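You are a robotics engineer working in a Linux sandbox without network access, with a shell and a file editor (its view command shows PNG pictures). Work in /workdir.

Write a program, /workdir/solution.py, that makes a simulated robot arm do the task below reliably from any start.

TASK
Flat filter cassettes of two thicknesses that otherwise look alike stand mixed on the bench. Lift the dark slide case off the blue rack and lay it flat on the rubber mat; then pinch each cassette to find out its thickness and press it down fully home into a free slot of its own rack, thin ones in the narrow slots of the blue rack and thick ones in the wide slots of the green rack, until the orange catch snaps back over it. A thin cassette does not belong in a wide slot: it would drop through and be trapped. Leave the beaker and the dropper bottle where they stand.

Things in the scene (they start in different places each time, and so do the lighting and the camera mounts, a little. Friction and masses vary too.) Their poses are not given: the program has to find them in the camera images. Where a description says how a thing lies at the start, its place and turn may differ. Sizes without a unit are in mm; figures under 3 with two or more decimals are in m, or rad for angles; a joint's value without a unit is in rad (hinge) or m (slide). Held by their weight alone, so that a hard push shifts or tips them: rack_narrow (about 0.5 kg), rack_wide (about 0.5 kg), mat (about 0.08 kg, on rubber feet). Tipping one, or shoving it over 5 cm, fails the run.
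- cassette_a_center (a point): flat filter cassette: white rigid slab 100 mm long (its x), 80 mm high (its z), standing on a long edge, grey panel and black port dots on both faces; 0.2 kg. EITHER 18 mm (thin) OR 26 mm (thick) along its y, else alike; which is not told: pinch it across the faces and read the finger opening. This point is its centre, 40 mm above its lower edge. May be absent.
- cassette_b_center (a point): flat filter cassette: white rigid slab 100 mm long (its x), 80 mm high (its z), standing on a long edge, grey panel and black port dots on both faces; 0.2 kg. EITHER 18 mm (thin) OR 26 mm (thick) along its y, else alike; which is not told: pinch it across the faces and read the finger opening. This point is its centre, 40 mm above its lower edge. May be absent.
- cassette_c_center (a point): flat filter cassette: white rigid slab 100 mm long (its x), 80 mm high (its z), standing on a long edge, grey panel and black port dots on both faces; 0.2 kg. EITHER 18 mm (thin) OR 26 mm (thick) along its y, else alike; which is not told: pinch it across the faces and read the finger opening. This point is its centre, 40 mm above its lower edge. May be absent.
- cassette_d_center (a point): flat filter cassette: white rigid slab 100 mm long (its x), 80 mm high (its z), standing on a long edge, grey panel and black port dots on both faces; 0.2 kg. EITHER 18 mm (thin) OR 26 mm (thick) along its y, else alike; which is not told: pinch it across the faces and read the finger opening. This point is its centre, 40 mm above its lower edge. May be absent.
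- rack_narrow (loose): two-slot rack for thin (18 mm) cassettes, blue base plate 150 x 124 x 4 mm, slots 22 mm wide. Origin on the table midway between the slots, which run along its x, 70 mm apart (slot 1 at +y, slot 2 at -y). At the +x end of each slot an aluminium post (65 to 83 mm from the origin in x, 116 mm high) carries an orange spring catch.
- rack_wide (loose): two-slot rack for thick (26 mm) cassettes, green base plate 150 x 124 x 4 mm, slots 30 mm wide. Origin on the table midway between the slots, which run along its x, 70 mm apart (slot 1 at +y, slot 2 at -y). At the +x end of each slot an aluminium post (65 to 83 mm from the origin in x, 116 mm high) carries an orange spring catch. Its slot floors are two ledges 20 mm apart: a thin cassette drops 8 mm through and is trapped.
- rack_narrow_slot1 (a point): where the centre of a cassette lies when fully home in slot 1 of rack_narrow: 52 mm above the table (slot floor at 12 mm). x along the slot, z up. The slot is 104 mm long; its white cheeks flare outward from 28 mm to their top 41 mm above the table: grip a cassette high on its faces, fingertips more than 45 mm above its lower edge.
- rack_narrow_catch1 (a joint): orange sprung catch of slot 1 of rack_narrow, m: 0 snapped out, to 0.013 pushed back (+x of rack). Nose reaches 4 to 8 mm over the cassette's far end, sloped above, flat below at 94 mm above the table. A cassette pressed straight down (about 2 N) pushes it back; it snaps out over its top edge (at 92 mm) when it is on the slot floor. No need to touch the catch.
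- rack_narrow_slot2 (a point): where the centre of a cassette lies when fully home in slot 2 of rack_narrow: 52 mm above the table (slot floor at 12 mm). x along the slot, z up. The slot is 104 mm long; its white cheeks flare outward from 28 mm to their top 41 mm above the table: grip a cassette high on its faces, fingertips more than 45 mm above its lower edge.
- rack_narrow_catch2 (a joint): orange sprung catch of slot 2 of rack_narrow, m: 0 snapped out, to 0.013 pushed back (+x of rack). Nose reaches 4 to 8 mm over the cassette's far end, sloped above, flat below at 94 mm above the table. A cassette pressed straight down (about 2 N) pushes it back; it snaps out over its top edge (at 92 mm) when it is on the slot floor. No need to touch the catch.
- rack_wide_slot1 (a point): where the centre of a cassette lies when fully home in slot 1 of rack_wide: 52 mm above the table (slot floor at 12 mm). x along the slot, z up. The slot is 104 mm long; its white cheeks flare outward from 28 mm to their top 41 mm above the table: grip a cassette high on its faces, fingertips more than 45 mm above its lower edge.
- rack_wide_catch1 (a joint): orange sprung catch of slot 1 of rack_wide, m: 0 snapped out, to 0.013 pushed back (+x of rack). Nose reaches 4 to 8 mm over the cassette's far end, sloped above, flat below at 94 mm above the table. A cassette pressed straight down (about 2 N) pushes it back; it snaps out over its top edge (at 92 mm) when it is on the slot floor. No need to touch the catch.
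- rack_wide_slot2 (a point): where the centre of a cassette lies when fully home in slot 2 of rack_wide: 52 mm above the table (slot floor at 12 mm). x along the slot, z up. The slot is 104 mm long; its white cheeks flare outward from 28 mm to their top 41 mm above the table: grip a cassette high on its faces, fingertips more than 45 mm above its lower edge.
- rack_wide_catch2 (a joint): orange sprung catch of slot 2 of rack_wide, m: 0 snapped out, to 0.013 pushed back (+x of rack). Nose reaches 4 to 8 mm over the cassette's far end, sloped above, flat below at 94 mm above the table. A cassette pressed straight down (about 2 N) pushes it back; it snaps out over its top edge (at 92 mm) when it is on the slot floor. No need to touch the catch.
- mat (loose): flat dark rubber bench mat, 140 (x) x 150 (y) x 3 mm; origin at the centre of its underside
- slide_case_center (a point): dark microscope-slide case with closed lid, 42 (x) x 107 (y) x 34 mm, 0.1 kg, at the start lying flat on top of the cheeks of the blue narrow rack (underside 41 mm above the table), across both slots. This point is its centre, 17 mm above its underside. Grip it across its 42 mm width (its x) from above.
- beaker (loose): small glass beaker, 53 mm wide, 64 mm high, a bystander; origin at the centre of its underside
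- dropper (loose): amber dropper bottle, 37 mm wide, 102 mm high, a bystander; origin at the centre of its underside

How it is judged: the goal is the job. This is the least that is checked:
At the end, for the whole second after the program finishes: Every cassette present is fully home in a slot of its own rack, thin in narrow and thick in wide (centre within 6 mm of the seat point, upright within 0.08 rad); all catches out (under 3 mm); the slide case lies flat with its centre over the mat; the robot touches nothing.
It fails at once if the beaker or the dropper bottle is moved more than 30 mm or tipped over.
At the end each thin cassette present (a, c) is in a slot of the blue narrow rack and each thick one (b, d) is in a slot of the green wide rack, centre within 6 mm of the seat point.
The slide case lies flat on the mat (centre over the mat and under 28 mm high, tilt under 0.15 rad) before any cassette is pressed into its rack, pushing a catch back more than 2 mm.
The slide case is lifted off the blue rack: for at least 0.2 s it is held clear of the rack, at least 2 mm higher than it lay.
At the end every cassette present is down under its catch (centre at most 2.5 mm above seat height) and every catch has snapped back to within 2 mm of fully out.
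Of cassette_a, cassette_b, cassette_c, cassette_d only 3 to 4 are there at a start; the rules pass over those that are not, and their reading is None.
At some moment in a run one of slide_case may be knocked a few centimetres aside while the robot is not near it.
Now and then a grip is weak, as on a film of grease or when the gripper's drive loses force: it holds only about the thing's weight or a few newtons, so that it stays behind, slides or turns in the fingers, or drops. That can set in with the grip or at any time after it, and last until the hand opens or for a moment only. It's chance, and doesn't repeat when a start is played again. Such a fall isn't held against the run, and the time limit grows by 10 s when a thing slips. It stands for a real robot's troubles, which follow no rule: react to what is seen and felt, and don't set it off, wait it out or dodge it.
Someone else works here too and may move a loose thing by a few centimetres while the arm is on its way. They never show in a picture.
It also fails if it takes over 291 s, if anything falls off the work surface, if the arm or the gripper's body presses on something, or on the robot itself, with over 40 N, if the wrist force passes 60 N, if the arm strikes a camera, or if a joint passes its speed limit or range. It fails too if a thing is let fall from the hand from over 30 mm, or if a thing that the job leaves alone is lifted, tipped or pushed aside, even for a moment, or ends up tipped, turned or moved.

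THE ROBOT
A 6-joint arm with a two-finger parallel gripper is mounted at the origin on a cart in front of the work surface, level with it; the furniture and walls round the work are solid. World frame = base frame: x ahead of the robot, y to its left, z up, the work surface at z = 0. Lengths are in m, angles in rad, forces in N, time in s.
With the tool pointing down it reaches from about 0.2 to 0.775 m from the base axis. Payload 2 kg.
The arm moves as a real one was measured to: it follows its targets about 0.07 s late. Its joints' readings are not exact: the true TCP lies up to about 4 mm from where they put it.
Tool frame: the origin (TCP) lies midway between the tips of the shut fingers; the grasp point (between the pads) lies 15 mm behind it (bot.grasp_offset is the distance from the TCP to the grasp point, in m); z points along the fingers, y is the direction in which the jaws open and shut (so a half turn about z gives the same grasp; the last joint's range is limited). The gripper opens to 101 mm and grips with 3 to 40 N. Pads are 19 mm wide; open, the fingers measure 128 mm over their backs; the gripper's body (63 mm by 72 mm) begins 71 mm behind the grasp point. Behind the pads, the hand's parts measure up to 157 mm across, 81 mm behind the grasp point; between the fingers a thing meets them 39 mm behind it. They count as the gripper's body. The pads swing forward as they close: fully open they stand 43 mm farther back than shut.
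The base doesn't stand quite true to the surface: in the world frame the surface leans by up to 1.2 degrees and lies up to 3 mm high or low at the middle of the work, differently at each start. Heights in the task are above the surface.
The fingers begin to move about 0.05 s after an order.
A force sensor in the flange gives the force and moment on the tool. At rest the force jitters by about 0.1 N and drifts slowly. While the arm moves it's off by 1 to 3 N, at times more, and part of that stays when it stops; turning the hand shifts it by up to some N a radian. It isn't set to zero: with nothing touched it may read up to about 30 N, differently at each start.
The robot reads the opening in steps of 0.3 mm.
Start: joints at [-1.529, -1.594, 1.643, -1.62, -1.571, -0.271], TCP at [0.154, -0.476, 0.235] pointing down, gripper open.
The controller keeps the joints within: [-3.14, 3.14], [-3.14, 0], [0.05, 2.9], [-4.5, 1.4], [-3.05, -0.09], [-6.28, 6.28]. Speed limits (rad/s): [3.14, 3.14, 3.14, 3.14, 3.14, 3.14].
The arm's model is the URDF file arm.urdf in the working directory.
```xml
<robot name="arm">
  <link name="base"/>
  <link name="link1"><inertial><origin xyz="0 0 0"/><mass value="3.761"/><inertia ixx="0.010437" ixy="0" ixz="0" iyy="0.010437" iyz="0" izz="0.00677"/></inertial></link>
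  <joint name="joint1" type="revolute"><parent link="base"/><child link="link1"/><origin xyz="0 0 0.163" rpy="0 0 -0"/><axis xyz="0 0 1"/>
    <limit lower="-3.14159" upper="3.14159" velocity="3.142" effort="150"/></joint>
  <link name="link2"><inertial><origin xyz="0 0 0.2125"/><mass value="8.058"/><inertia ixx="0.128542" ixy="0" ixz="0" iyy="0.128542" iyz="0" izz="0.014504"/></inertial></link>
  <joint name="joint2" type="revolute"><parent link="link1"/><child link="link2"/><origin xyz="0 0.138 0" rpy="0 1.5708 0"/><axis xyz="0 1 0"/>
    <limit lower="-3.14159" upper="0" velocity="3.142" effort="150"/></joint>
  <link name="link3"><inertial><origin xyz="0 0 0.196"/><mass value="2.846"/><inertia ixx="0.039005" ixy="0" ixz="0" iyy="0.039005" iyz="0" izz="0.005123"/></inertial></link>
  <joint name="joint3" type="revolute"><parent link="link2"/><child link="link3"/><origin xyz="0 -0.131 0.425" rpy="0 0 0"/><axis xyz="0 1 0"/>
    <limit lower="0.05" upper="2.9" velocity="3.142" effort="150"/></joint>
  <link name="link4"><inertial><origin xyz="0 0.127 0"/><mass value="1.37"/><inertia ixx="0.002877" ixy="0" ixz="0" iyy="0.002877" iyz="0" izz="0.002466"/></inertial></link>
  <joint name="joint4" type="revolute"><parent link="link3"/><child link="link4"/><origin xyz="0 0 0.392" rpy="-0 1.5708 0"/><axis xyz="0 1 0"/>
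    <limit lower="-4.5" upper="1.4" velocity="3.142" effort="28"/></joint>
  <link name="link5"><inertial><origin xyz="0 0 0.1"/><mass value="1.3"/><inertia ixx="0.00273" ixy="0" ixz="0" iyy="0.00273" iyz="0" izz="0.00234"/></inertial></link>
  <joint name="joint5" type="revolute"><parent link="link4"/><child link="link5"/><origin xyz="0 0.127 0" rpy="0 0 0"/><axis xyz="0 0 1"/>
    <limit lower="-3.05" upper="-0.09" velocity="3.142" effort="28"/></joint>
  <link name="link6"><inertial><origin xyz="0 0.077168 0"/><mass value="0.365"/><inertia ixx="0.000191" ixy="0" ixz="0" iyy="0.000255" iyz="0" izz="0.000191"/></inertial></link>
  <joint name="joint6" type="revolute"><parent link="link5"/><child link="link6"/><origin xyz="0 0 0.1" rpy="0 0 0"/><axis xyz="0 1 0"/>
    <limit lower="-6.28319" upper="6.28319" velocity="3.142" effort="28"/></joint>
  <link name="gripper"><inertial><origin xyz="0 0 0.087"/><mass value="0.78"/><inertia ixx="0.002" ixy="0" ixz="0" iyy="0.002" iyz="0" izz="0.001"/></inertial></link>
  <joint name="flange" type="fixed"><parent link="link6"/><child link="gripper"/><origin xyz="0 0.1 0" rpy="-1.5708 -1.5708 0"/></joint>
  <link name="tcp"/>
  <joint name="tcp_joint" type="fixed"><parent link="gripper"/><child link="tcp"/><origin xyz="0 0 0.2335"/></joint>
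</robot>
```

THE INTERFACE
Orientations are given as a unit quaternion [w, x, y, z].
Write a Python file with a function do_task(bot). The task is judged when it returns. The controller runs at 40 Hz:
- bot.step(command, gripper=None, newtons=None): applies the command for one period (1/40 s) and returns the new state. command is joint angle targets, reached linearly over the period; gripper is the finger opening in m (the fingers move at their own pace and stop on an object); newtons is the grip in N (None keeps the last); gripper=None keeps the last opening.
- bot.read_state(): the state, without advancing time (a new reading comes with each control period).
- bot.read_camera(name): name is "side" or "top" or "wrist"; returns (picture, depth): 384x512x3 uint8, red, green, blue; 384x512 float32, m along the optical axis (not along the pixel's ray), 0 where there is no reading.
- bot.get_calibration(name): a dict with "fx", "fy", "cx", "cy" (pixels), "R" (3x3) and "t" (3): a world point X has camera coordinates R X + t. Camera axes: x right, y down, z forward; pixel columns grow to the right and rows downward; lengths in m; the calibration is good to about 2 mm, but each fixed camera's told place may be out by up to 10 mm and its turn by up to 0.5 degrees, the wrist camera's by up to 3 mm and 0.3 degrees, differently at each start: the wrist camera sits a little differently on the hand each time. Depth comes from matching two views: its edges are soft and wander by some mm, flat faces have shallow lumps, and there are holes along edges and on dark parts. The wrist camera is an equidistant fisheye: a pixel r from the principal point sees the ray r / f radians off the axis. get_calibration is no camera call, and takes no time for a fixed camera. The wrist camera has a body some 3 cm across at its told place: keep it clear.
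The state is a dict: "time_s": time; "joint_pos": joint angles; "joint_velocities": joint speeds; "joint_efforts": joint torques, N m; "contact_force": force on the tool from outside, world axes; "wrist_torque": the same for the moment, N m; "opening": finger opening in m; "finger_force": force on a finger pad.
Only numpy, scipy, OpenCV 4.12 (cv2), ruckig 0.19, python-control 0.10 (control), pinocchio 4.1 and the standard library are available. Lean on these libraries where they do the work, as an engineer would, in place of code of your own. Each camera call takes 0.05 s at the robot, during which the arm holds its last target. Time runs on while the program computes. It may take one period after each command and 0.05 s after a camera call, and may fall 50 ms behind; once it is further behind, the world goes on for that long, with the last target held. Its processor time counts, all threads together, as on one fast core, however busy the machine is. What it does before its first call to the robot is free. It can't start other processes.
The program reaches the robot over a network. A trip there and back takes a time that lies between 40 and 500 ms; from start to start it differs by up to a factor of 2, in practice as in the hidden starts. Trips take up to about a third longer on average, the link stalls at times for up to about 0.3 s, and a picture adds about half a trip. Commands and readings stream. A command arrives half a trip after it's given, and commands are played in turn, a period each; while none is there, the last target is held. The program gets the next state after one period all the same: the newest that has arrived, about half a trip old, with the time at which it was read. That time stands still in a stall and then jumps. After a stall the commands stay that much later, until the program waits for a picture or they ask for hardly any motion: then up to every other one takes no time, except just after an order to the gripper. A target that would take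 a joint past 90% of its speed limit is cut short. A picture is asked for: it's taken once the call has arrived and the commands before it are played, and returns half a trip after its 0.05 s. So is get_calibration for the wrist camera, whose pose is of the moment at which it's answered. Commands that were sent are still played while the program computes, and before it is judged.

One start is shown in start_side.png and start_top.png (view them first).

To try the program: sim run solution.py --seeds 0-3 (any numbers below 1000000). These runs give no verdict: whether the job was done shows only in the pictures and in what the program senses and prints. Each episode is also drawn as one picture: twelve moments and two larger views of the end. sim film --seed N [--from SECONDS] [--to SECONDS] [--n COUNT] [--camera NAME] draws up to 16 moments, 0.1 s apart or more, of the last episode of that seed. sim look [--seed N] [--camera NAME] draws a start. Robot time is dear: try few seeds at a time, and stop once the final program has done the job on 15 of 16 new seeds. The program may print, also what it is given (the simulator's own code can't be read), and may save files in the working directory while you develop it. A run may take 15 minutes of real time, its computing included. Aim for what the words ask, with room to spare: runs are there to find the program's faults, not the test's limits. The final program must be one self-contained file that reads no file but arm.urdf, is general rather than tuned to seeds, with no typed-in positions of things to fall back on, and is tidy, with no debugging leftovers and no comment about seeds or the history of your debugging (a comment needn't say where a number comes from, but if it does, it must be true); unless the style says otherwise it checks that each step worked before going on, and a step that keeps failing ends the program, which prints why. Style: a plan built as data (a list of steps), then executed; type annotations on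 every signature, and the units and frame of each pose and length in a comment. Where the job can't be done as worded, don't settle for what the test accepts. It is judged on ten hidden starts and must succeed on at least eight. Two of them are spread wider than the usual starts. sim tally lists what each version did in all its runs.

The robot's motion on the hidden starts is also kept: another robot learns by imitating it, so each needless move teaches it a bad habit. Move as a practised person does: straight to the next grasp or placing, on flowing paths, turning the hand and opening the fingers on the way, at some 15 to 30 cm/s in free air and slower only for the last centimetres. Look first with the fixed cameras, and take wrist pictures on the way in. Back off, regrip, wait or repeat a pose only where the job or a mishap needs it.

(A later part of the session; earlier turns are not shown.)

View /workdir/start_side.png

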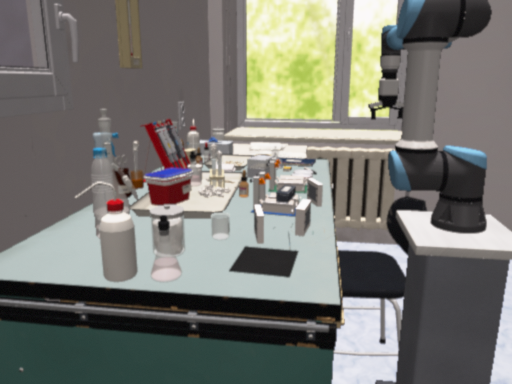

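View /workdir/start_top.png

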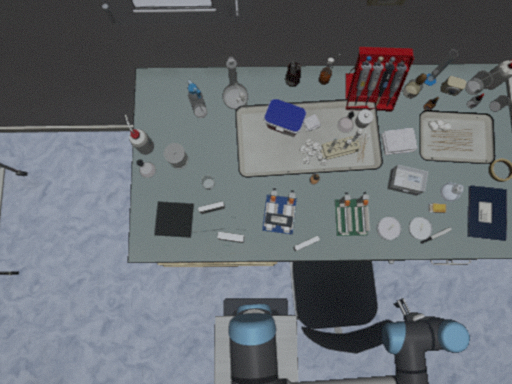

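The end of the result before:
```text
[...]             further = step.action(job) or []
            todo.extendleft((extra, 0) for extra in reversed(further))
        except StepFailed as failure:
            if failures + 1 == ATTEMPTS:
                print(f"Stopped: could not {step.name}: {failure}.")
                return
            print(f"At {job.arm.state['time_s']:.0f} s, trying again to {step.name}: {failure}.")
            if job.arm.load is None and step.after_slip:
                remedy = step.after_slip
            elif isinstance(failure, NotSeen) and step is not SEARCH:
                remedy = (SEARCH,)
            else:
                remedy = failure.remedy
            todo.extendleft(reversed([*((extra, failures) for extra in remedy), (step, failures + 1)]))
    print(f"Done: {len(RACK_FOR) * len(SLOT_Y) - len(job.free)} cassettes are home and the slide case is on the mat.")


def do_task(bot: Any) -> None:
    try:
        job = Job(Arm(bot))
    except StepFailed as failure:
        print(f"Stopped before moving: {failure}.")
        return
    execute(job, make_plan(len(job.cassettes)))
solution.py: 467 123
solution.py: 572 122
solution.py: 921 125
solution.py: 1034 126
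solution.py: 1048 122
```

```bash
cd /workdir; export OMP_NUM_THREADS=1 OPENBLAS_NUM_THREADS=1
PYTHONPATH=dev python - <<'E'
from ed import *
import ed
rep('''        """The pixels within reach that lie between two heights above the bench (m)."""
        return self.in_reach &''','''        """The pixels that lie between two heights above the bench (m)."""
        return self.valid &''')
rep('"""The upturned face in each patch of the mask."""','"""The upturned face in each patch of the mask that lies mostly within reach."""')
rep('''            take = self.flattest_part if self.camera.fisheye else self.levelled
            patch = labels[window] == label
''','''            patch = labels[window] == label
            if self.in_reach[window][patch].mean() < 0.5:
                continue
            take = self.flattest_part if self.camera.fisheye else self.levelled
''')
rep('''    plate = view.colours[colour] & view.between(-0.01, 0.04)
    if plate.sum()''','''    plate = view.colours[colour] & view.between(-0.01, 0.04) & view.in_reach
    if plate.sum()''')
rep("cv2.connectedComponentsWithStats(rubber.astype(np.uint8))","cv2.connectedComponentsWithStats(np.uint8(rubber & view.in_reach))")
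ed.s=ed.s.replace("self.arm.wrist_view()","self.wrist_view()")
rep('''            view = self.wrist_view()
            self.bench = view.bench
            self.check_load()
''','''            view = self.wrist_view()
            self.bench = view.bench
''')
rep('''        self.check_load()
        view = self.wrist_view()
        self.check_load()
''','''        view = self.wrist_view()
''')
rep('''    def travel(self''','''    def wrist_view(self) -> View:
        """A wrist picture, provided that the load is still there."""
        view = self.arm.wrist_view()
        self.check_load()
        return view

    def travel(self''')
rep('''        heights = [(POST_TOP + 0.006, APPROACH), (CHEEK_TOP + 0.004, 0.8 * APPROACH), (SLOT_FLOOR + 0.002, ENTER)]  # (m, m/s)
''','''        # Heights of its lower edge (m, slot frame), each with the speed on the way there (m/s).
        heights = [(POST_TOP + 0.006, APPROACH), (CHEEK_TOP + 0.004, 0.8 * APPROACH), (SLOT_FLOOR + 0.002, ENTER)]
''')
rep('''        if proud > 0.003 or''','''        if proud > 0.0035 or''')
rep('''            raise StepFailed("the catch has not snapped over the cassette", REGRIP if self.is_between_cheeks() else CARRY)
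''','''            remedy = REGRIP if self.is_between_cheeks() else CARRY
            raise StepFailed("the catch has not snapped over the cassette", remedy)
''')
rep('''            self.overview = View(self.overview.camera, shift @ self.overview.eye, self.overview.picture, self.overview.depth)
''','''            first = self.overview
            self.overview = View(first.camera, shift @ first.eye, first.picture, first.depth)
''')
rep('''    for below in (0.012, 0.008) if view.camera.fisheye else (0.028, 0.020, 0.014):  # narrower parts close neighbours
''','''    # Cutting higher up separates close neighbours that blur together.
    for below in (0.012, 0.008) if view.camera.fisheye else (0.028, 0.020, 0.014):
''')
rep('''                    and top.height < CASSETTE_HEIGHT + 0.007 and all(''','''                    and top.height < CASSETTE_HEIGHT + 0.007
                    and all(''')
rep('''                seen &= cv2.dilate(np.uint8(view.valid & (view.height > POST_TOP + 0.01)), np.ones((9, 9), np.uint8)) == 0
''','''                robot = view.valid & (view.height > POST_TOP + 0.01)
                seen &= cv2.dilate(np.uint8(robot), np.ones((9, 9), np.uint8)) == 0
''')
rep('''        self.on_bench = cv2.erode(cv2.dilate(heights, np.ones((5, 5), np.uint8)), np.ones((17, 17), np.uint8)) > -1
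''','''        self.on_bench = cv2.erode(self.highest, np.ones((17, 17), np.uint8)) > -1  # well in from its edges
''')
for sig,doc in [("def inverse(frame: Pose) -> Pose:","The parent frame's pose in this one."),
 ("    def wrist_view(self) -> View:\n        self.settle()",None),
 ("    def see_case(self, view: View, guess: Pose) -> Pose:","The case in a wrist view; the first such view also serves to align the cameras."),
 ("    def middle_of_mat(self, turned_as: Pose) -> Pose:","The mat's centre, with the heading of another pose."),
 ("    def see_mat(self, view: View, guess: Pose) -> Pose:","Update the mat from a wrist view and return where the case should go."),
 ("    def lay_case(self) -> None:","Carry the case to the middle of the mat, see that it is down, and let go."),
 ("    def check_case(self) -> list[Step]:","Have the case laid again unless it is seen on the mat."),
 ("    def see_slot(self, view: View, guess: Pose | None = None) -> Pose:","Update the chosen slot's rack from a wrist view and return the slot."),
 ("    def is_between_cheeks(self) -> bool:","Whether the held cassette's lower edge is down in the chosen slot."),
 ("    def see_fallen(self, view: View, guess: Pose) -> Pose:","The upper face of the fallen cassette nearest to the guess."),
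 ("    def withdraw(self) -> None:","Rise clear of everything."),
 ("def make_plan(cassettes: int) -> list[Step]:","The steps of the job for this many cassettes."),
 ("def do_task(bot: Any) -> None:","Survey the bench from above, build the plan and carry it out."),
 ("class Step:","One entry of the plan."),("class Waypoint:","A pose for the hand to pass through.")]:
    if doc is None: rep(sig,'    def wrist_view(self) -> View:\n        """A picture from the wrist camera, taken at rest."""\n        self.settle()');continue
    ind=' '*(len(sig)-len(sig.lstrip())+4);rep(sig+"\n",sig+f'\n{ind}"""{doc}"""\n')
rep("    grip: float | None = None  # ordered","") if "grip: float | None = None  # ordered" in ed.s else None
rep("        self.carrying_case = False\n\n    # -- getting","        self.carrying_case = False  # whether the load, or the last one, is the case\n\n    # -- getting")
save()
E
awk 'length>120{print FNR" "length}' solution.py; wc -l solution.py; python dev/t1b.py | awk '{printf $1" "}'; sed -n 318,640p solution.py
```

```bash
cd /workdir; sed -n 640,975p solution.py
```

```text
1253 solution.py
3 3 4 3 3 3 4 4 4 3 4 3 4 3 4 3 3 4 3 3 4         centre = upright(self.bench, around, 0.0)
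        ticks = np.arange(-reach, reach + 1, dtype=np.float32) * cell
        grid = np.dstack(np.meshgrid(ticks, ticks))
        core = grid[reach - half:reach + half + 1, reach - half:reach + half + 1]
        maps, patterns = [], []
        for evidence, level, boxes in layers:
            spots = self.pixels(centre, np.dstack([grid, np.full_like(grid[..., 0], level)]))
            maps.append(cv2.remap(evidence.astype(np.float32), spots.astype(np.float32), None, cv2.INTER_LINEAR))
            patterns.append(np.any([inside(core, box) for box in boxes], axis=0).astype(np.float32))
        stack, pattern = np.dstack(maps), np.dstack(patterns)
        best = (centre, -np.inf)
        for turn in turns:
            warp = cv2.getRotationMatrix2D((reach, reach), np.degrees(turn), 1.0)
            scores = cv2.matchTemplate(cv2.warpAffine(stack, warp, stack.shape[:2]), pattern, cv2.TM_CCORR)
            _, score, _, place = cv2.minMaxLoc(scores)
            if score * cell ** 2 > best[1]:
                x, y = (np.array(place) + half - reach) * cell
                best = (centre @ pose(yaw=turn) @ pose(x, y), score * cell ** 2)
        return best

    def fit_edges(self, edges: list[Edge], guess: Pose, spread: Array) -> tuple[Pose, float]:
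        """Refine a pose so that a thing's edges lie on the picture's.

        `spread` is how far each of the six coordinates of the guess may be out (m, rad).
        Returns the pose and the length of the edges that were found in their place, m."""
        pitch = 0.002  # between samples along an edge, m
        runs = [np.linspace(e.start, e.end, int(math.dist(e.start, e.end) / pitch) + 1)[1:-1] for e in edges]
        shades = np.concatenate([np.full(len(run), edge.shade) for run, edge in zip(runs, edges)])
        spots = np.vstack(runs)
        ahead = spots + 0.1 * np.vstack([np.gradient(run, axis=0) for run in runs])
        picture = self.picture.astype(np.float32)
        closest = cv2.erode(np.where(self.valid, self.depth, np.float32(9)), np.ones((5, 5), np.uint8))
        change, misses = np.zeros(6), np.ones(0)
        for search in (5.0, 3.0, 2.0):  # pixels to either side
            frame = guess @ pose(*change * spread)
            at = self.pixels(frame, spots)
            normal = (self.pixels(frame, ahead) - at)[:, ::-1] * [1, -1]
            normal /= np.linalg.norm(normal, axis=1, keepdims=True)
            offsets = np.arange(-search - 1, search + 1.1, 0.5)
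            lines = (at[:, None] + offsets[:, None] * normal[:, None]).astype(np.float32)
            profile = cv2.remap(picture, lines, None, cv2.INTER_LINEAR, borderMode=cv2.BORDER_REPLICATE)
            rise = profile[:, 2:] - profile[:, :-2]
            contrast = np.linalg.norm(rise, axis=2) * (rise.sum(axis=2) * shades[:, None] >= 0)
            peak = 1 + np.argmax(contrast[:, 1:-1] * np.exp(-0.5 * (offsets[2:-2] / search) ** 2), axis=1)
            before, top, after = (contrast[np.arange(len(at)), peak + k] for k in (-1, 0, 1))
            shift = offsets[1 + peak] + 0.25 * (after - before) / np.maximum(2 * top - before - after, 1e-6)
            in_front = cv2.remap(closest, at[None].astype(np.float32), None, cv2.INTER_NEAREST)[0]
            visible = in_front > apply(inverse(self.eye) @ frame, spots)[:, 2] - 0.015
            use = visible & (top > 10) & (top >= np.maximum(before, after))
            seen, across, goal = spots[use], normal[use], at[use] + shift[use, None] * normal[use]

            def residuals(trial: Array) -> Array:
                miss = ((self.pixels(guess @ pose(*trial * spread), seen) - goal) * across).sum(axis=1)
                return np.r_[0.4 * np.arctan(miss / (0.3 * search)) * search, trial]

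            change = least_squares(residuals, change, method="lm", max_nfev=40).x
            misses = np.abs(residuals(change)[:-6])
        return guess @ pose(*change * spread), pitch * np.count_nonzero(misses < 0.7)


def rack_edges(thickness: float) -> list[Edge]:
    """Plate, post tops and cheek rims of the rack for cassettes of this thickness (m)."""
    rim = thickness / 2 + 0.0137
    edges = outline(PLATE, PLATE_TOP - 0.001, -1)
    for y, post in zip(SLOT_Y, POSTS):
        edges += outline(post, POST_TOP, 1) + outline((-0.046, 0.046, y - rim, y + rim), CHEEK_TOP - 0.0007, 1)[::2]
    return edges


def match_rack(view: View, colour: str, around: Pose, span: float, turns: Iterable[float]) -> tuple[Pose, float]:
    """The pose where the plate's colour and the catches fit best, and the area (m^2) that agrees."""
    plate = view.colours[colour] & view.between(-0.01, 0.04)
    catches = view.colours["orange"] & view.between(0.08, 0.13)
    layers = [(plate - 0.5 * view.bare, PLATE_TOP, [PLATE]), (4.0 * catches, CATCH_LEVEL, CATCHES)]
    return view.match(layers, around, span, turns)


def find_rack(view: View, colour: str) -> Pose:
    """Search the whole top view for a rack."""
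    plate = view.colours[colour] & view.between(-0.01, 0.04) & view.in_reach
    if plate.sum() > 40:
        middle = view.bench @ pose(*np.median(view.points[plate], axis=0))
        rough, _ = match_rack(view, colour, middle, 0.05, np.radians(np.arange(0, 360, 12)))
        rack, area = match_rack(view, colour, rough, 0.02, np.radians(np.arange(-9, 10, 1.5)))
        if area > 0.001:
            return rack
    raise NotSeen(f"the {colour} rack is not in sight")


def measure_rack(view: View, colour: str, thickness: float, guess: Pose) -> Pose:
    """The exact pose of a rack in a wrist view; it may have been moved since the guess."""
    rough, _ = match_rack(view, colour, guess, 0.07, np.radians(np.arange(-28, 29, 7)))
    rough, area = match_rack(view, colour, rough, 0.012, np.radians(np.arange(-6, 6.1, 1)))
    spread = np.array([0.01, 0.01, 0.004, 0.1, 0.003, 0.003])
    rack, length = view.fit_edges(rack_edges(thickness), rough, spread)
    if area < 0.001 or length < 0.15:
        raise NotSeen(f"the {colour} rack is not where it was")
    return rack


def find_mat(view: View, guess: Pose | None) -> Pose:
    """The mat's pose: near the guess, or without one at the largest dark patch of the bench."""
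    rubber = view.dark & view.between(-0.015, 0.015)
    if guess is None:
        count, labels, stats, _ = cv2.connectedComponentsWithStats(np.uint8(rubber & view.in_reach))
        if count < 2:
            raise NotSeen("the mat is not in sight")
        patch = labels == 1 + np.argmax(stats[1:, cv2.CC_STAT_AREA])
        guess = view.bench @ pose(*np.median(view.points[patch], axis=0))
    layers = [(rubber - 1.0 * view.bare, MAT_TOP, [MAT])]
    mat, area = view.match(layers, guess, 0.06, np.radians(np.arange(-45, 45, 5)))
    if area < (0.005 if view.camera.fisheye else 0.010):  # from the wrist, the held case hides part of it
        raise NotSeen("the mat is not in sight")
    return mat


def find_case(view: View, guess: Pose, levels: Iterable[float]) -> Pose:
    """The slide case in the top view, near the guess, with its lid at one of these heights (m)."""
    ends = [(LID[0], -0.032, *LID[2:]), (0.032, LID[1], *LID[2:])]  # dark, either side of the label
    best = (guess, 0.0)
    for level in levels:
        lid = view.between(level - 0.014, level + 0.014)
        layers = [(lid - 1.0 * view.between(-0.02, level - 0.022), level, [LID]),
                  (2.0 * (lid & (view.brightness < 0.65)) - 2.0 * (view.brightness > 0.9), level, ends)]
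        case, area = view.match(layers, guess, 0.12, np.radians(np.arange(-90, 90, 7.5)))
        if area > best[1]:
            best = (case @ pose(z=level), area)
    if best[1] < 0.0025:
        raise NotSeen("the slide case is not in sight")
    return best[0]


def measure_case(view: View, guess: Pose) -> Pose:
    """The slide case in a wrist view; it may have been knocked aside, and may be tilted."""
    raised = view.between(0.02, 0.1)
    dark = (raised & (view.brightness < 0.65)).astype(np.uint8)
    rims, _ = cv2.findContours(dark, cv2.RETR_EXTERNAL, cv2.CHAIN_APPROX_SIMPLE)
    filled = cv2.drawContours(dark, rims, -1, 1, cv2.FILLED) > 0  # takes in the white label
    lids = [face.pose for face in view.faces(raised & filled) if face.measures(CASE_LENGTH, CASE_WIDTH, 0.007)]
    if not lids:
        raise NotSeen("the slide case is not where it was")
    lid = lids[nearest(lids, guess)]
    return lid if lean(lid, view.bench) > 0.12 else upright(view.bench, lid, height_in(view.bench, lid))


def find_standing(view: View) -> list[Pose]:
    """The cassettes that stand on the bench on a long edge."""
    found: list[Pose] = []
    # Cutting higher up separates close neighbours that blur together.
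    for below in (0.012, 0.008) if view.camera.fisheye else (0.028, 0.020, 0.014):
        mask = view.between(CASSETTE_HEIGHT - below, CASSETTE_HEIGHT + 0.016) & (view.brightness > 0.8)
        for top in view.faces(mask):
            if (top.measures(CASSETTE_LENGTH, (THIN + THICK) / 2, 0.006 + view.camera.tolerance)
                    and top.height < CASSETTE_HEIGHT + 0.007
                    and all(distance(top.pose, other) > 0.02 for other in found)):
                found.append(upright(view.bench, top.pose, CASSETTE_HEIGHT))
    return found


def find_propped(view: View) -> list[Pose]:
    """The cassettes in a wrist view that have a long edge uppermost, at whatever height and slant."""
    tops = view.faces(view.between(0.05, 0.13) & (view.brightness > 0.8))
    return [top.pose for top in tops if top.measures(CASSETTE_LENGTH, (THIN + THICK) / 2, 0.007)]


def find_fallen(view: View) -> list[Face]:
    """The upper faces of the cassettes in a wrist view that lie on a face or stand on a short edge."""
    on_end = view.faces(view.between(CASSETTE_LENGTH - 0.005, CASSETTE_LENGTH + 0.005) & ~view.dark)
    found = [face for face in on_end if face.measures(CASSETTE_HEIGHT, (THIN + THICK) / 2, 0.008)]
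    for low, high in ((0.012, 0.031), (0.012, 0.115), (0.045, 0.115)):  # on the bench, leaning, on a rack
        for face in view.faces(view.between(low, high)):
            if (face.measures(CASSETTE_LENGTH, CASSETTE_HEIGHT, 0.006)
                    and all(distance(face.pose, other.pose) > 0.02 for other in found)):
                found.append(face)
    return found


def find_in_slot(view: View, slot: Pose) -> Pose | None:
    """The cassette that stands in a slot (its pose on the bench), fully home or not."""
    over = inside(apply(inverse(slot), view.world), (-0.045, 0.040, -0.008, 0.008))
    points = apply(inverse(slot), view.world[over & view.between(0.075, 0.125) & ~view.dark])
    if len(points) < 400:
        return None
    slope, _, height = fit_plane(points, 0.002)
    if np.sum(np.abs(points[:, 2] - slope * points[:, 0] - height) < 0.002) < 400:
        return None
    return slot @ pose(z=height - CASSETTE_HEIGHT, pitch=-np.arctan(slope)) @ pose(z=CASSETTE_HEIGHT)


def find_held(view: View, hand: Pose, length: float, width: float) -> Pose:
    """The centre of the top of the thing between the fingers (its size in m), in the hand frame."""
    points = apply(inverse(hand), view.world[view.valid & ~view.colours["orange"]])
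    points = points[inside(points, (-0.05, 0.08, -width / 2, width / 2), 0.004) & (np.abs(points[:, 0]) > 0.013)
                    & (np.abs(points[:, 2] - 0.02) < 0.045)]
    if len(points) > 500:
        slope, _, height = fit_plane(points, 0.002)
        top = pose(z=height, pitch=-np.arctan(slope))
        points = apply(inverse(top), points)
        points = points[(np.abs(points[:, 2]) < 0.002) & (points[:, 0] > 0)]
        if len(points) > 300:
            end, middle = np.percentile(points[:, 0], 99), np.percentile(points[:, 1], (5, 95)).mean()
            return top @ pose(end - length / 2, middle)
    raise StepFailed("nothing is seen between the fingers")


def measure_held(view: View, hand: Pose, thickness: float) -> Pose:
    """The exact pose of the held cassette, in the hand frame."""
    guess = hand @ find_held(view, hand, CASSETTE_LENGTH, thickness)
    end, side, bottom = CASSETTE_LENGTH / 2, thickness / 2, -CASSETTE_HEIGHT
    edges = outline((-end, end, -side, side), 0.0, 1)[:3] + [Edge((end, -side, bottom), (end, side, bottom))]
    edges += [Edge((end, s, 0.0), (end, s, bottom)) for s in (-side, side)]
    cassette, length = view.fit_edges(edges, guess, np.array([0.005, 0.005, 0.0005, 0.002, 0.02, 0.002]))
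    if length < 0.06:
        raise StepFailed("the held cassette cannot be made out")
    return inverse(hand) @ cassette


def catch_travel(view: View, slot: Pose) -> float:
    """How far the catch of a slot (its pose on the bench) is pushed back, m."""
    along = np.arange(0.030, 0.064, 0.0002)
    line = np.dstack(np.broadcast_arrays(along, np.linspace(-0.004, 0.004, 9)[:, None], NOSE_LEVEL))
    orange = cv2.remap(view.colours["orange"].astype(np.float32), view.pixels(slot, line).astype(np.float32),
                       None, cv2.INTER_LINEAR).mean(axis=0) > 0.5
    return float(along[np.argmax(orange) if orange.any() else -1] - NOSE_X)


def plan_grasp(view: View, top: Pose, width: float, bite: float, opening: float,
               off_centre: float = 0.024) -> tuple[Pose, float]:
    """The hand's pose and its opening (m) for pinching a thing of this width `bite` below its top (m).

    Where a neighbour is in their way the fingers open less, keep to one side, take it up to
    `off_centre` (m) from its middle, or take it shallower."""
    around = view.world[view.steady() & view.between(0.01, POST_TOP + 0.005)]
    around = around[np.linalg.norm(around[:, :2] - top[:2, 3], axis=1) < 0.12]
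    tight = width + 0.012
    shifts = off_centre * np.array([0, -1, 1, -2, 2, -3, 3]) / 3
    fits = ((opening, 0.0), (tight, 0.0), (tight, 0.003), (tight, -0.003))  # opening and sideways shift, m
    for depth, x, (gap, y) in product((bite, 0.55 * bite), shifts, fits):
        hand = top @ pose(x, y, -depth - setback(width))
        along, across, up = apply(inverse(hand), around).T
        above_tips = up - setback(gap)
        backs = gap / 2 + np.interp(above_tips, (0.022, 0.030, 0.045), (0.015, 0.023, 0.031))
        beside = (np.abs(across) > gap / 2 - 0.001) & (np.abs(across) < backs)
        if np.count_nonzero(beside & (above_tips > -0.003) & (np.abs(along) < 0.016)) < 15:
            return hand, gap
    raise StepFailed("there is no room for the fingers")


class Relief:
    """Heights above the bench on a grid, for keeping a tilted hand clear of its surroundings."""
    CELL, SIZE = 0.005, 480  # m; cells a side, with the robot's base in the middle

    def __init__(self, bench: Pose, views: list[View], moved: Face) -> None:
        """The first view shows the whole bench; the later ones update it. The `moved` thing is left out."""
        self.to_bench = inverse(bench)
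        heights = np.full((self.SIZE, self.SIZE), -1.0, np.float32)  # m; -1 where nothing was seen
        for view in views:
            seen = view.steady() & (view.height > -0.015) & (view.height < 0.5)
            if view is not views[0]:  # leave out the robot, with a border
                robot = view.valid & (view.height > POST_TOP + 0.01)
                seen &= cv2.dilate(np.uint8(robot), np.ones((9, 9), np.uint8)) == 0
            points = view.world[seen]
            box = (-moved.length / 2, moved.length / 2, -moved.width / 2, moved.width / 2)
            own = inside(apply(inverse(moved.pose), points), box, 2.5 * view.camera.tolerance)
            fresh = np.full_like(heights, -1.0)
            np.maximum.at(fresh, self.cells(points), np.where(own, 0.0, view.height[seen]))
            heights = np.where((fresh > -1) & (heights < POST_TOP + 0.02), fresh, heights)
        self.highest = cv2.dilate(heights, np.ones((5, 5), np.uint8))
        self.on_bench = cv2.erode(self.highest, np.ones((17, 17), np.uint8)) > -1  # well in from its edges

    def cells(self, points: Array) -> tuple[Array, Array]:
        """The grid's indices of points (m, world frame)."""
        index = np.clip(apply(self.to_bench, points)[..., :2] / self.CELL + self.SIZE / 2, 0, self.SIZE - 1).astype(int)
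        return index[..., 0], index[..., 1]

    def room(self, frames: Array, points: Array) -> Array:
        """For each pose, the least height (m) of the points (m, that pose's frame) over anything on the bench."""
        world = np.einsum("nij,pj->npi", frames[:, :3, :3], points) + frames[:, None, :3, 3]
        below = self.highest[self.cells(world)]
        return np.where(below > 0.012, apply(self.to_bench, world)[..., 2] - below, 1.0).min(axis=1)

    def room_for_hand(self, hands: Array, opening: float, margin: float = 0.0) -> Array:
        """The room (m) under the hand at each pose and this opening (m); -1 where it is not within reach."""
        room, reachable = np.full(len(hands), -1.0), within_reach(hands, margin)
        room[reachable] = self.room(hands[reachable], hand_shape(opening))
        return room


def lattice(box: Box, heights: Iterable[float]) -> Array:
    """Points (m, the box's frame) at most 2 cm apart that cover a box at each height."""
    xs, ys = (np.linspace(low, high, math.ceil((high - low) / 0.02) + 1) for low, high in (box[:2], box[2:]))
    return np.array([(x, y, z) for x in xs for y in ys for z in heights])


def hand_shape(opening: float) -> Array:
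    """Points (m, hand frame) that fill the fingers at this opening (m), the hand, its camera and the wrist."""
    tips, side = setback(opening), opening / 2
    return np.vstack([lattice((-0.01, 0.01, -side - 0.014, side + 0.014), (tips - 0.01, tips + 0.015)),
                      lattice((-0.015, 0.015, -side - 0.03, side + 0.03), (tips + 0.04, 0.09)),
                      lattice((-0.036, 0.036, -0.04, 0.04), np.arange(0.09, 0.24, 0.025)),
                      lattice((0.07, 0.11, -0.037, 0.003), (0.155, 0.19)),
                      lattice((-0.06, 0.06, -0.06, 0.06), (0.24, 0.30, 0.36))])


def within_reach(hands: Array, margin: float = 0.0) -> Array:
    """Which of these hand poses leave the wrist at a comfortable distance from the base axis, by a margin (m)."""
    radius = np.linalg.norm(hands[:, :2, 3] + 0.333 * hands[:, :2, 2], axis=1)
    return (radius > 0.28 + margin) & (radius < 0.73 - margin)


# ---------------------------------------------------------------- moving

@dataclass(frozen=True)
class Waypoint:
    """A pose for the hand to pass through."""
    hand: Pose
    speed: float  # on the way to it, m/s
    opening: float | None = None  # ordered on setting out for it, m


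class Arm:
    """The robot, commanded and read in terms of the hand frame."""
```

```text

    def __init__(self, bot: Any) -> None:
        self.model = pin.buildModelFromUrdf("arm.urdf")
        self.data = self.model.createData()
        self.tcp = self.model.getFrameId("tcp")
        self.bot = bot
        self.state: dict[str, Any] = bot.read_state()
        self.target = np.array(self.state["joint_pos"])  # the last command, rad
        self.pushes: deque[float] = deque([self.state["contact_force"][2]], maxlen=3)  # world z, N
        self.load: float | None = None  # width of the thing between the fingers, m
        self.lost_at: Pose | None = None  # where the hand was when the load slipped out
        self.top_camera = Camera(bot.get_calibration("top"), fisheye=False)
        self.wrist_camera = Camera(bot.get_calibration("wrist"), fisheye=True)
        self.mount = inverse(self.hand) @ self.wrist_camera.told  # wrist camera, hand frame

    def forward(self, joints: Array) -> Pose:
        """The hand's pose at these joint angles (rad)."""
        pin.framesForwardKinematics(self.model, self.data, joints)
        return self.data.oMf[self.tcp].homogeneous @ pose(roll=np.pi)

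    def solve(self, hand: Pose, joints: Array) -> Array:
        """The joint angles (rad) for a hand pose, found from those of a pose close by."""
        flip = pose(roll=np.pi)
        for _ in range(10):
            error = pin.log6(pin.SE3(flip @ inverse(self.forward(joints)) @ hand @ flip)).vector
            if np.abs(error).max() < 1e-5:
                if np.all(joints > self.model.lowerPositionLimit) and np.all(joints < self.model.upperPositionLimit):
                    return joints
                break
            joints = joints + np.linalg.solve(pin.computeFrameJacobian(self.model, self.data, joints, self.tcp), error)
        raise StepFailed("the way leads out of the arm's reach")

    @property
    def hand(self) -> Pose:
        """Where the joint readings put the hand."""
        return self.forward(np.array(self.state["joint_pos"]))

    @property
    def opening(self) -> float:
        """Finger opening, m."""
        return self.state["opening"]

    @property
    def push(self) -> float:
        """Upward force on the tool, N, free of single spikes but with the sensor's offset."""
        return float(np.median(self.pushes))

    def step(self, opening: float | None = None, grip: float | None = None) -> None:
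        """Send the target for one period, with any order for the fingers (m, N)."""
        self.state = self.bot.step(self.target, gripper=opening, newtons=grip)
        self.pushes.append(self.state["contact_force"][2])
        if self.load is not None and self.opening < self.load - 0.006:
            self.load, self.lost_at = None, self.hand

    def route(self, waypoints: list[Waypoint]) -> tuple[Array, list[Waypoint]]:
        """Straight legs through the waypoints: per period, the hand's coordinates and the leg's goal."""
        samples, goals = [coordinates(self.forward(self.target))[None]], [waypoints[0]]
        for waypoint in waypoints:
            start = samples[-1][-1]
            change = coordinates(waypoint.hand) - start
            change[3:] = wrap(change[3:])
            if abs(change[3]) > 1.0 and abs(self.target[0] - self.target[5] + change[3]) > 3.9:
                change[3] -= math.copysign(2 * np.pi, change[3])  # the long way round unwinds the last joint
            tilt = max(abs(start[4]), abs(start[4] + change[4]))  # a leaning hand swings the wrist as it turns
            turning = np.abs(change[3:]).sum() * (1 + tilt / 2) / TURN_RATE
            seconds = max(np.linalg.norm(change[:3]) / waypoint.speed, turning)
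            count = max(1, round(seconds / PERIOD))
            samples.append(np.linspace(start, start + change, count + 1)[1:])
            goals += [waypoint] * count
        return np.vstack(samples), goals

    def move(self, waypoints: list[Waypoint], force: float = 20.0) -> bool:
        """Flow through the waypoints, with rounded corners, and stop at the last.

        Halts and returns True when something pushes the tool up with more than `force` (N).
        Brakes smoothly if the load is lost."""
        path, goals = self.route(waypoints)
        weights = np.hanning(round(BLEND / PERIOD) + 2)[1:-1]
        recent = deque([path[0]] * len(weights), maxlen=len(weights))
        zero, last, tick = self.push, len(path) - 1, 0
        while tick < last + len(weights):
            recent.append(path[min(tick, last)])
            self.target = self.solve(pose(*np.average(recent, axis=0, weights=weights)), self.target)
            self.step(goals[int(np.clip(tick - len(weights) // 2, 0, last))].opening)
            if self.push - zero > force:
                self.yield_to_contact()
                return True
            if self.lost_at is not None:
                last = min(last, tick)
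            tick += 1
        return False

    def set_down(self, waypoints: list[Waypoint], force: float) -> None:
        """Flow through the waypoints, then feel on downwards until the load bears `force` (N).

        The target never runs far ahead of the readings, so a stalled link cannot build up force."""
        zero = self.push
        if self.move(waypoints, force=9.0):
            return
        start, sent = self.forward(self.target), 0.0
        for _ in range(120):
            gone = start[2, 3] - self.hand[2, 3]
            if self.push - zero > force or gone > 0.009 or self.lost_at is not None:
                break
            sent = float(np.clip(gone + LEAD, sent, sent + CREEP * PERIOD))
            self.target = self.solve(pose(z=-sent) @ start, self.target)
            self.step()
        self.yield_to_contact()

    def yield_to_contact(self) -> None:
        """Take the target back to where the arm was last read, which takes off the pressure."""
        self.target = np.array(self.state["joint_pos"])
        self.step()

    def settle(self) -> None:
        """Wait until the readings have caught up with the target."""
        for _ in range(30):
            self.step()
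            if (np.abs(self.state["joint_velocities"]).max() < 0.02
                    and np.abs(self.state["joint_pos"] - self.target).max() < 0.004):
                break

    def pinch(self, widths: Iterable[float], grip: float) -> float:
        """Close the fingers with a force (N) and return which of the widths (m) they have taken."""
        before = self.opening
        readings: deque[tuple[float, float]] = deque([(self.state["time_s"], before)], maxlen=4)  # (s, m)
        for _ in range(80):
            self.step(0.0, grip)
            if self.state["time_s"] > readings[-1][0]:
                readings.append((self.state["time_s"], self.opening))
            if self.opening < before - 0.002 and abs(readings[0][1] - self.opening) < 0.0004:
                break
        found = self.opening
        for width in widths:
            if abs(found - width) < 0.003:
                self.load = width
                return width
        self.release(before - found)
        raise StepFailed(f"the fingers closed to {found * 1000:.0f} mm")

    def release(self, by: float = 0.012) -> None:
        """Open the fingers by a length (m), and wait until they are clear of what they held."""
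        self.load, before = None, self.opening
        for _ in range(60):
            self.step(min(before + by, FULL_OPENING))
            if self.opening > min(before + 0.005, FULL_OPENING - 0.002):
                return
        raise StepFailed("the fingers do not open")

    def wrist_view(self) -> View:
        """A picture from the wrist camera, taken at rest."""
        self.settle()
        picture, depth = self.bot.read_camera("wrist")
        self.state = self.bot.read_state()
        return View(self.wrist_camera, self.hand @ self.mount, picture, depth)

    def top_view(self, correction: Pose) -> View:
        """A picture from the top camera, whose told pose is shifted by `correction`."""
        return View(self.top_camera, correction @ self.top_camera.told, *self.bot.read_camera("top"))


# ---------------------------------------------------------------- the job

@dataclass(frozen=True)
class Hold:
    """How a cassette is gripped in one of its postures; lengths in m."""
    length: float  # of its upper face, along that face's x
    height: float  # of its upper face
    widths: tuple[float, ...]  # what the jaws may close on
    opening: float
    tips: Pose  # of the fingers, in the frame of its upper face

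    @property
    def hand(self) -> Pose:
        """The hand, in the frame of the upper face."""
        return self.tips @ pose(z=-setback(max(self.widths)))


UPRIGHT = Hold(CASSETTE_LENGTH, CASSETTE_HEIGHT, (THIN, THICK), CASSETTE_OPENING, pose(z=-CASSETTE_BITE))
ON_END = Hold(CASSETTE_HEIGHT, CASSETTE_LENGTH, (THIN, THICK), CASSETTE_OPENING, pose(-0.012, z=-0.028, pitch=-0.87))
ON_FACE = {size: Hold(CASSETTE_LENGTH, size, (CASSETTE_HEIGHT,), FULL_OPENING, pose(-0.01, z=-bite, pitch=-np.pi / 4))
           for size, bite in ((THIN, 0.010), (THICK, 0.013))}


class Job:
    """What is known of the bench, and the actions that the plan is made of."""

    def __init__(self, arm: Arm) -> None:
        self.arm = arm
        self.home = arm.hand  # out of the top camera's way
        self.correction: Pose = np.eye(4)  # from where the top camera sees things to where the hand finds them
        self.aligned = False
        self.overview = arm.top_view(self.correction)  # the last top view with the arm out of the way
        self.bench = self.overview.bench
        self.racks = {size: find_rack(self.overview, colour) for size, colour in RACK_FOR.items()}
        self.mat = find_mat(self.overview, None)
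        self.case = find_case(self.overview, self.racks[THIN], [CHEEK_TOP + CASE_HEIGHT])
        self.cassettes = find_standing(self.overview)  # those that wait on the bench
        self.free = [(size, y) for size in RACK_FOR for y in SLOT_Y]  # slots: thickness, y in the rack frame; m
        self.chosen = self.free[0]  # the slot that the held cassette goes to
        self.held: Pose = np.eye(4)  # the held cassette, hand frame
        self.origin: Pose = np.eye(4)  # where the held cassette stood
        self.carrying_case = False  # whether the load, or the last one, is the case

    # -- getting about

    def check_load(self) -> None:
        """Fail if the load has slipped out, and note that it is to be looked for under that spot."""
        if self.arm.lost_at is None:
            return
        spot, self.arm.lost_at = upright(self.bench, self.arm.lost_at, CASSETTE_HEIGHT), None
        if self.carrying_case:
            self.case = self.case if distance(spot, self.case) < 0.05 else spot
        else:
            self.cassettes.append(self.origin if distance(spot, self.origin) < 0.05 else spot)
        raise StepFailed("it slipped out of the fingers")

    def wrist_view(self) -> View:
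        """A wrist picture, provided that the load is still there."""
        view = self.arm.wrist_view()
        self.check_load()
        return view

    def travel(self, goal: Pose, opening: float | None = None) -> None:
        """Rise clear of everything and go to the goal."""
        start = self.arm.forward(self.arm.target)
        rise = min(height_in(self.bench, goal), self.safe_height()) - 0.008 - height_in(self.bench, start)
        way = [Waypoint(pose(*self.bench[:3, 2] * rise) @ start, TRAVEL)] if rise > 0.005 else []
        bumped = self.arm.move(way + [Waypoint(goal, TRAVEL, opening)])
        self.check_load()
        if bumped:
            raise StepFailed("the hand ran into something")

    def safe_height(self) -> float:
        """The height of the TCP above the bench (m) at which the hand and its load clear everything."""
        if self.arm.load is None:
            return CLEARANCE - 0.005
        return CLEARANCE + (CASE_HEIGHT - CASE_BITE if self.carrying_case else CASSETTE_HEIGHT - CASSETTE_BITE)

    def look(self, guess: Pose, opening: float | None, find: Callable[[View, Pose], Pose]) -> tuple[Pose, View]:
        """Go over a thing and find it with the wrist camera; follow it if it has been moved far."""
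        for _ in range(3):
            self.travel(upright(self.bench, guess, self.safe_height()), opening)
            view = self.wrist_view()
            self.bench = view.bench
            found = facing(find(view, guess), heading(guess))
            if distance(found, guess) < 0.035 and abs(wrap(heading(found) - heading(guess))) < 0.5:
                return found, view
            guess = found
        raise StepFailed("it does not stay in one place")

    def grasp(self, view: View, top: Pose, widths: tuple[float, ...], bite: float, opening: float) -> None:
        """Come down on a thing of one of these widths and pinch it; the rest is as for plan_grasp."""
        hand, gap = plan_grasp(view, top, max(widths), bite, opening)
        way = [Waypoint(hand @ pose(z=bite + 0.015), APPROACH, gap), Waypoint(hand, 0.7 * APPROACH)]
        if self.arm.move(way, force=9.0):
            raise StepFailed("the fingers came down on something")
        self.arm.pinch(widths, GRIP if abs((inverse(top) @ hand)[0, 3]) < 0.005 else FIRM_GRIP)

    def set_down(self, hand: Pose) -> None:
        """Lower the load to where the hand's pose has it resting, and on until it does."""
        heights = [(0.06, TRAVEL), (0.02, APPROACH), (0.002, ENTER)]  # (m, m/s)
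        self.arm.set_down([Waypoint(pose(z=height) @ hand, speed) for height, speed in heights], force=4.0)
        self.check_load()

    def search(self) -> None:
        """Get out of the top camera's way and find everything afresh."""
        self.travel(self.home)
        self.overview = view = self.arm.top_view(self.correction)
        self.racks = {size: find_rack(view, colour) for size, colour in RACK_FOR.items()}
        self.mat = find_mat(view, None)
        standing = find_standing(view)
        for top in standing:
            if self.cassettes:
                self.cassettes.pop(nearest(self.cassettes, top))
        self.cassettes += standing  # those not seen standing may have fallen over where they were
        if not (self.carrying_case and self.arm.load):
            self.case = find_case(view, self.case, [MAT_TOP + CASE_HEIGHT, CHEEK_TOP + CASE_HEIGHT])

    # -- the slide case

    def see_case(self, view: View, guess: Pose) -> Pose:
        """The case in a wrist view; the first such view also serves to align the cameras."""
        if not self.aligned:
            self.align_cameras(view)
        return measure_case(view, guess)

    def align_cameras(self, view: View) -> None:
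        """Shift all that the top camera saw by its error at the blue rack."""
        self.aligned = True
        rack = measure_rack(view, RACK_FOR[THIN], THIN, self.racks[THIN])
        if distance(rack, self.racks[THIN]) < 0.025:
            self.correction = shift = pose(*(rack[:3, 3] - self.racks[THIN][:3, 3]))
            self.mat, self.racks[THICK] = shift @ self.mat, shift @ self.racks[THICK]
            self.cassettes = [shift @ cassette for cassette in self.cassettes]
            first = self.overview
            self.overview = View(first.camera, shift @ first.eye, first.picture, first.depth)
        self.racks[THIN] = rack

    def lift_case(self) -> None:
        """Take hold of the slide case across its width; the next step's travel lifts it."""
        self.carrying_case = True
        self.case, view = self.look(facing(self.case, heading(self.arm.hand)), FULL_OPENING, self.see_case)
        self.grasp(view, self.case, (CASE_WIDTH,), CASE_BITE, CASE_OPENING)

    def middle_of_mat(self, turned_as: Pose) -> Pose:
        """The mat's centre, with the heading of another pose."""
        return self.mat @ pose(yaw=heading(turned_as) - heading(self.mat))

    def see_mat(self, view: View, guess: Pose) -> Pose:
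        """Update the mat from a wrist view and return where the case should go."""
        self.mat = find_mat(view, self.mat)
        return self.middle_of_mat(guess)

    def lay_case(self) -> None:
        """Carry the case to the middle of the mat, see that it is down, and let go."""
        spot, view = self.look(self.middle_of_mat(self.arm.hand), None, self.see_mat)
        lid = find_held(view, self.arm.hand, CASE_LENGTH, CASE_WIDTH)
        self.set_down(spot @ pose(z=MAT_TOP + CASE_HEIGHT) @ inverse(lid))
        view = self.wrist_view()
        self.case = self.arm.hand @ find_held(view, self.arm.hand, CASE_LENGTH, CASE_WIDTH)
        if height_in(view.bench, self.case) > MAT_TOP + CASE_HEIGHT + 0.008:
            raise StepFailed("the case is not down on the mat")
        self.arm.release()
        self.arm.mount = pose(y=-lid[1, 3]) @ self.arm.mount  # the jaws centre a load: this offset is the camera's

    def case_is_on_mat(self, view: View) -> bool:
        """Whether a top view shows the case with its centre safely over the mat."""
        self.mat = find_mat(view, self.mat)
        self.case = find_case(view, self.case, [MAT_TOP + CASE_HEIGHT])
        return bool(inside((inverse(self.mat) @ self.case)[:3, 3], MAT, -0.012))

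    def glance(self) -> list[Step]:
        """See from above whether a cassette has been moved, or the case knocked aside.

        What the arm hides keeps its last known place."""
```

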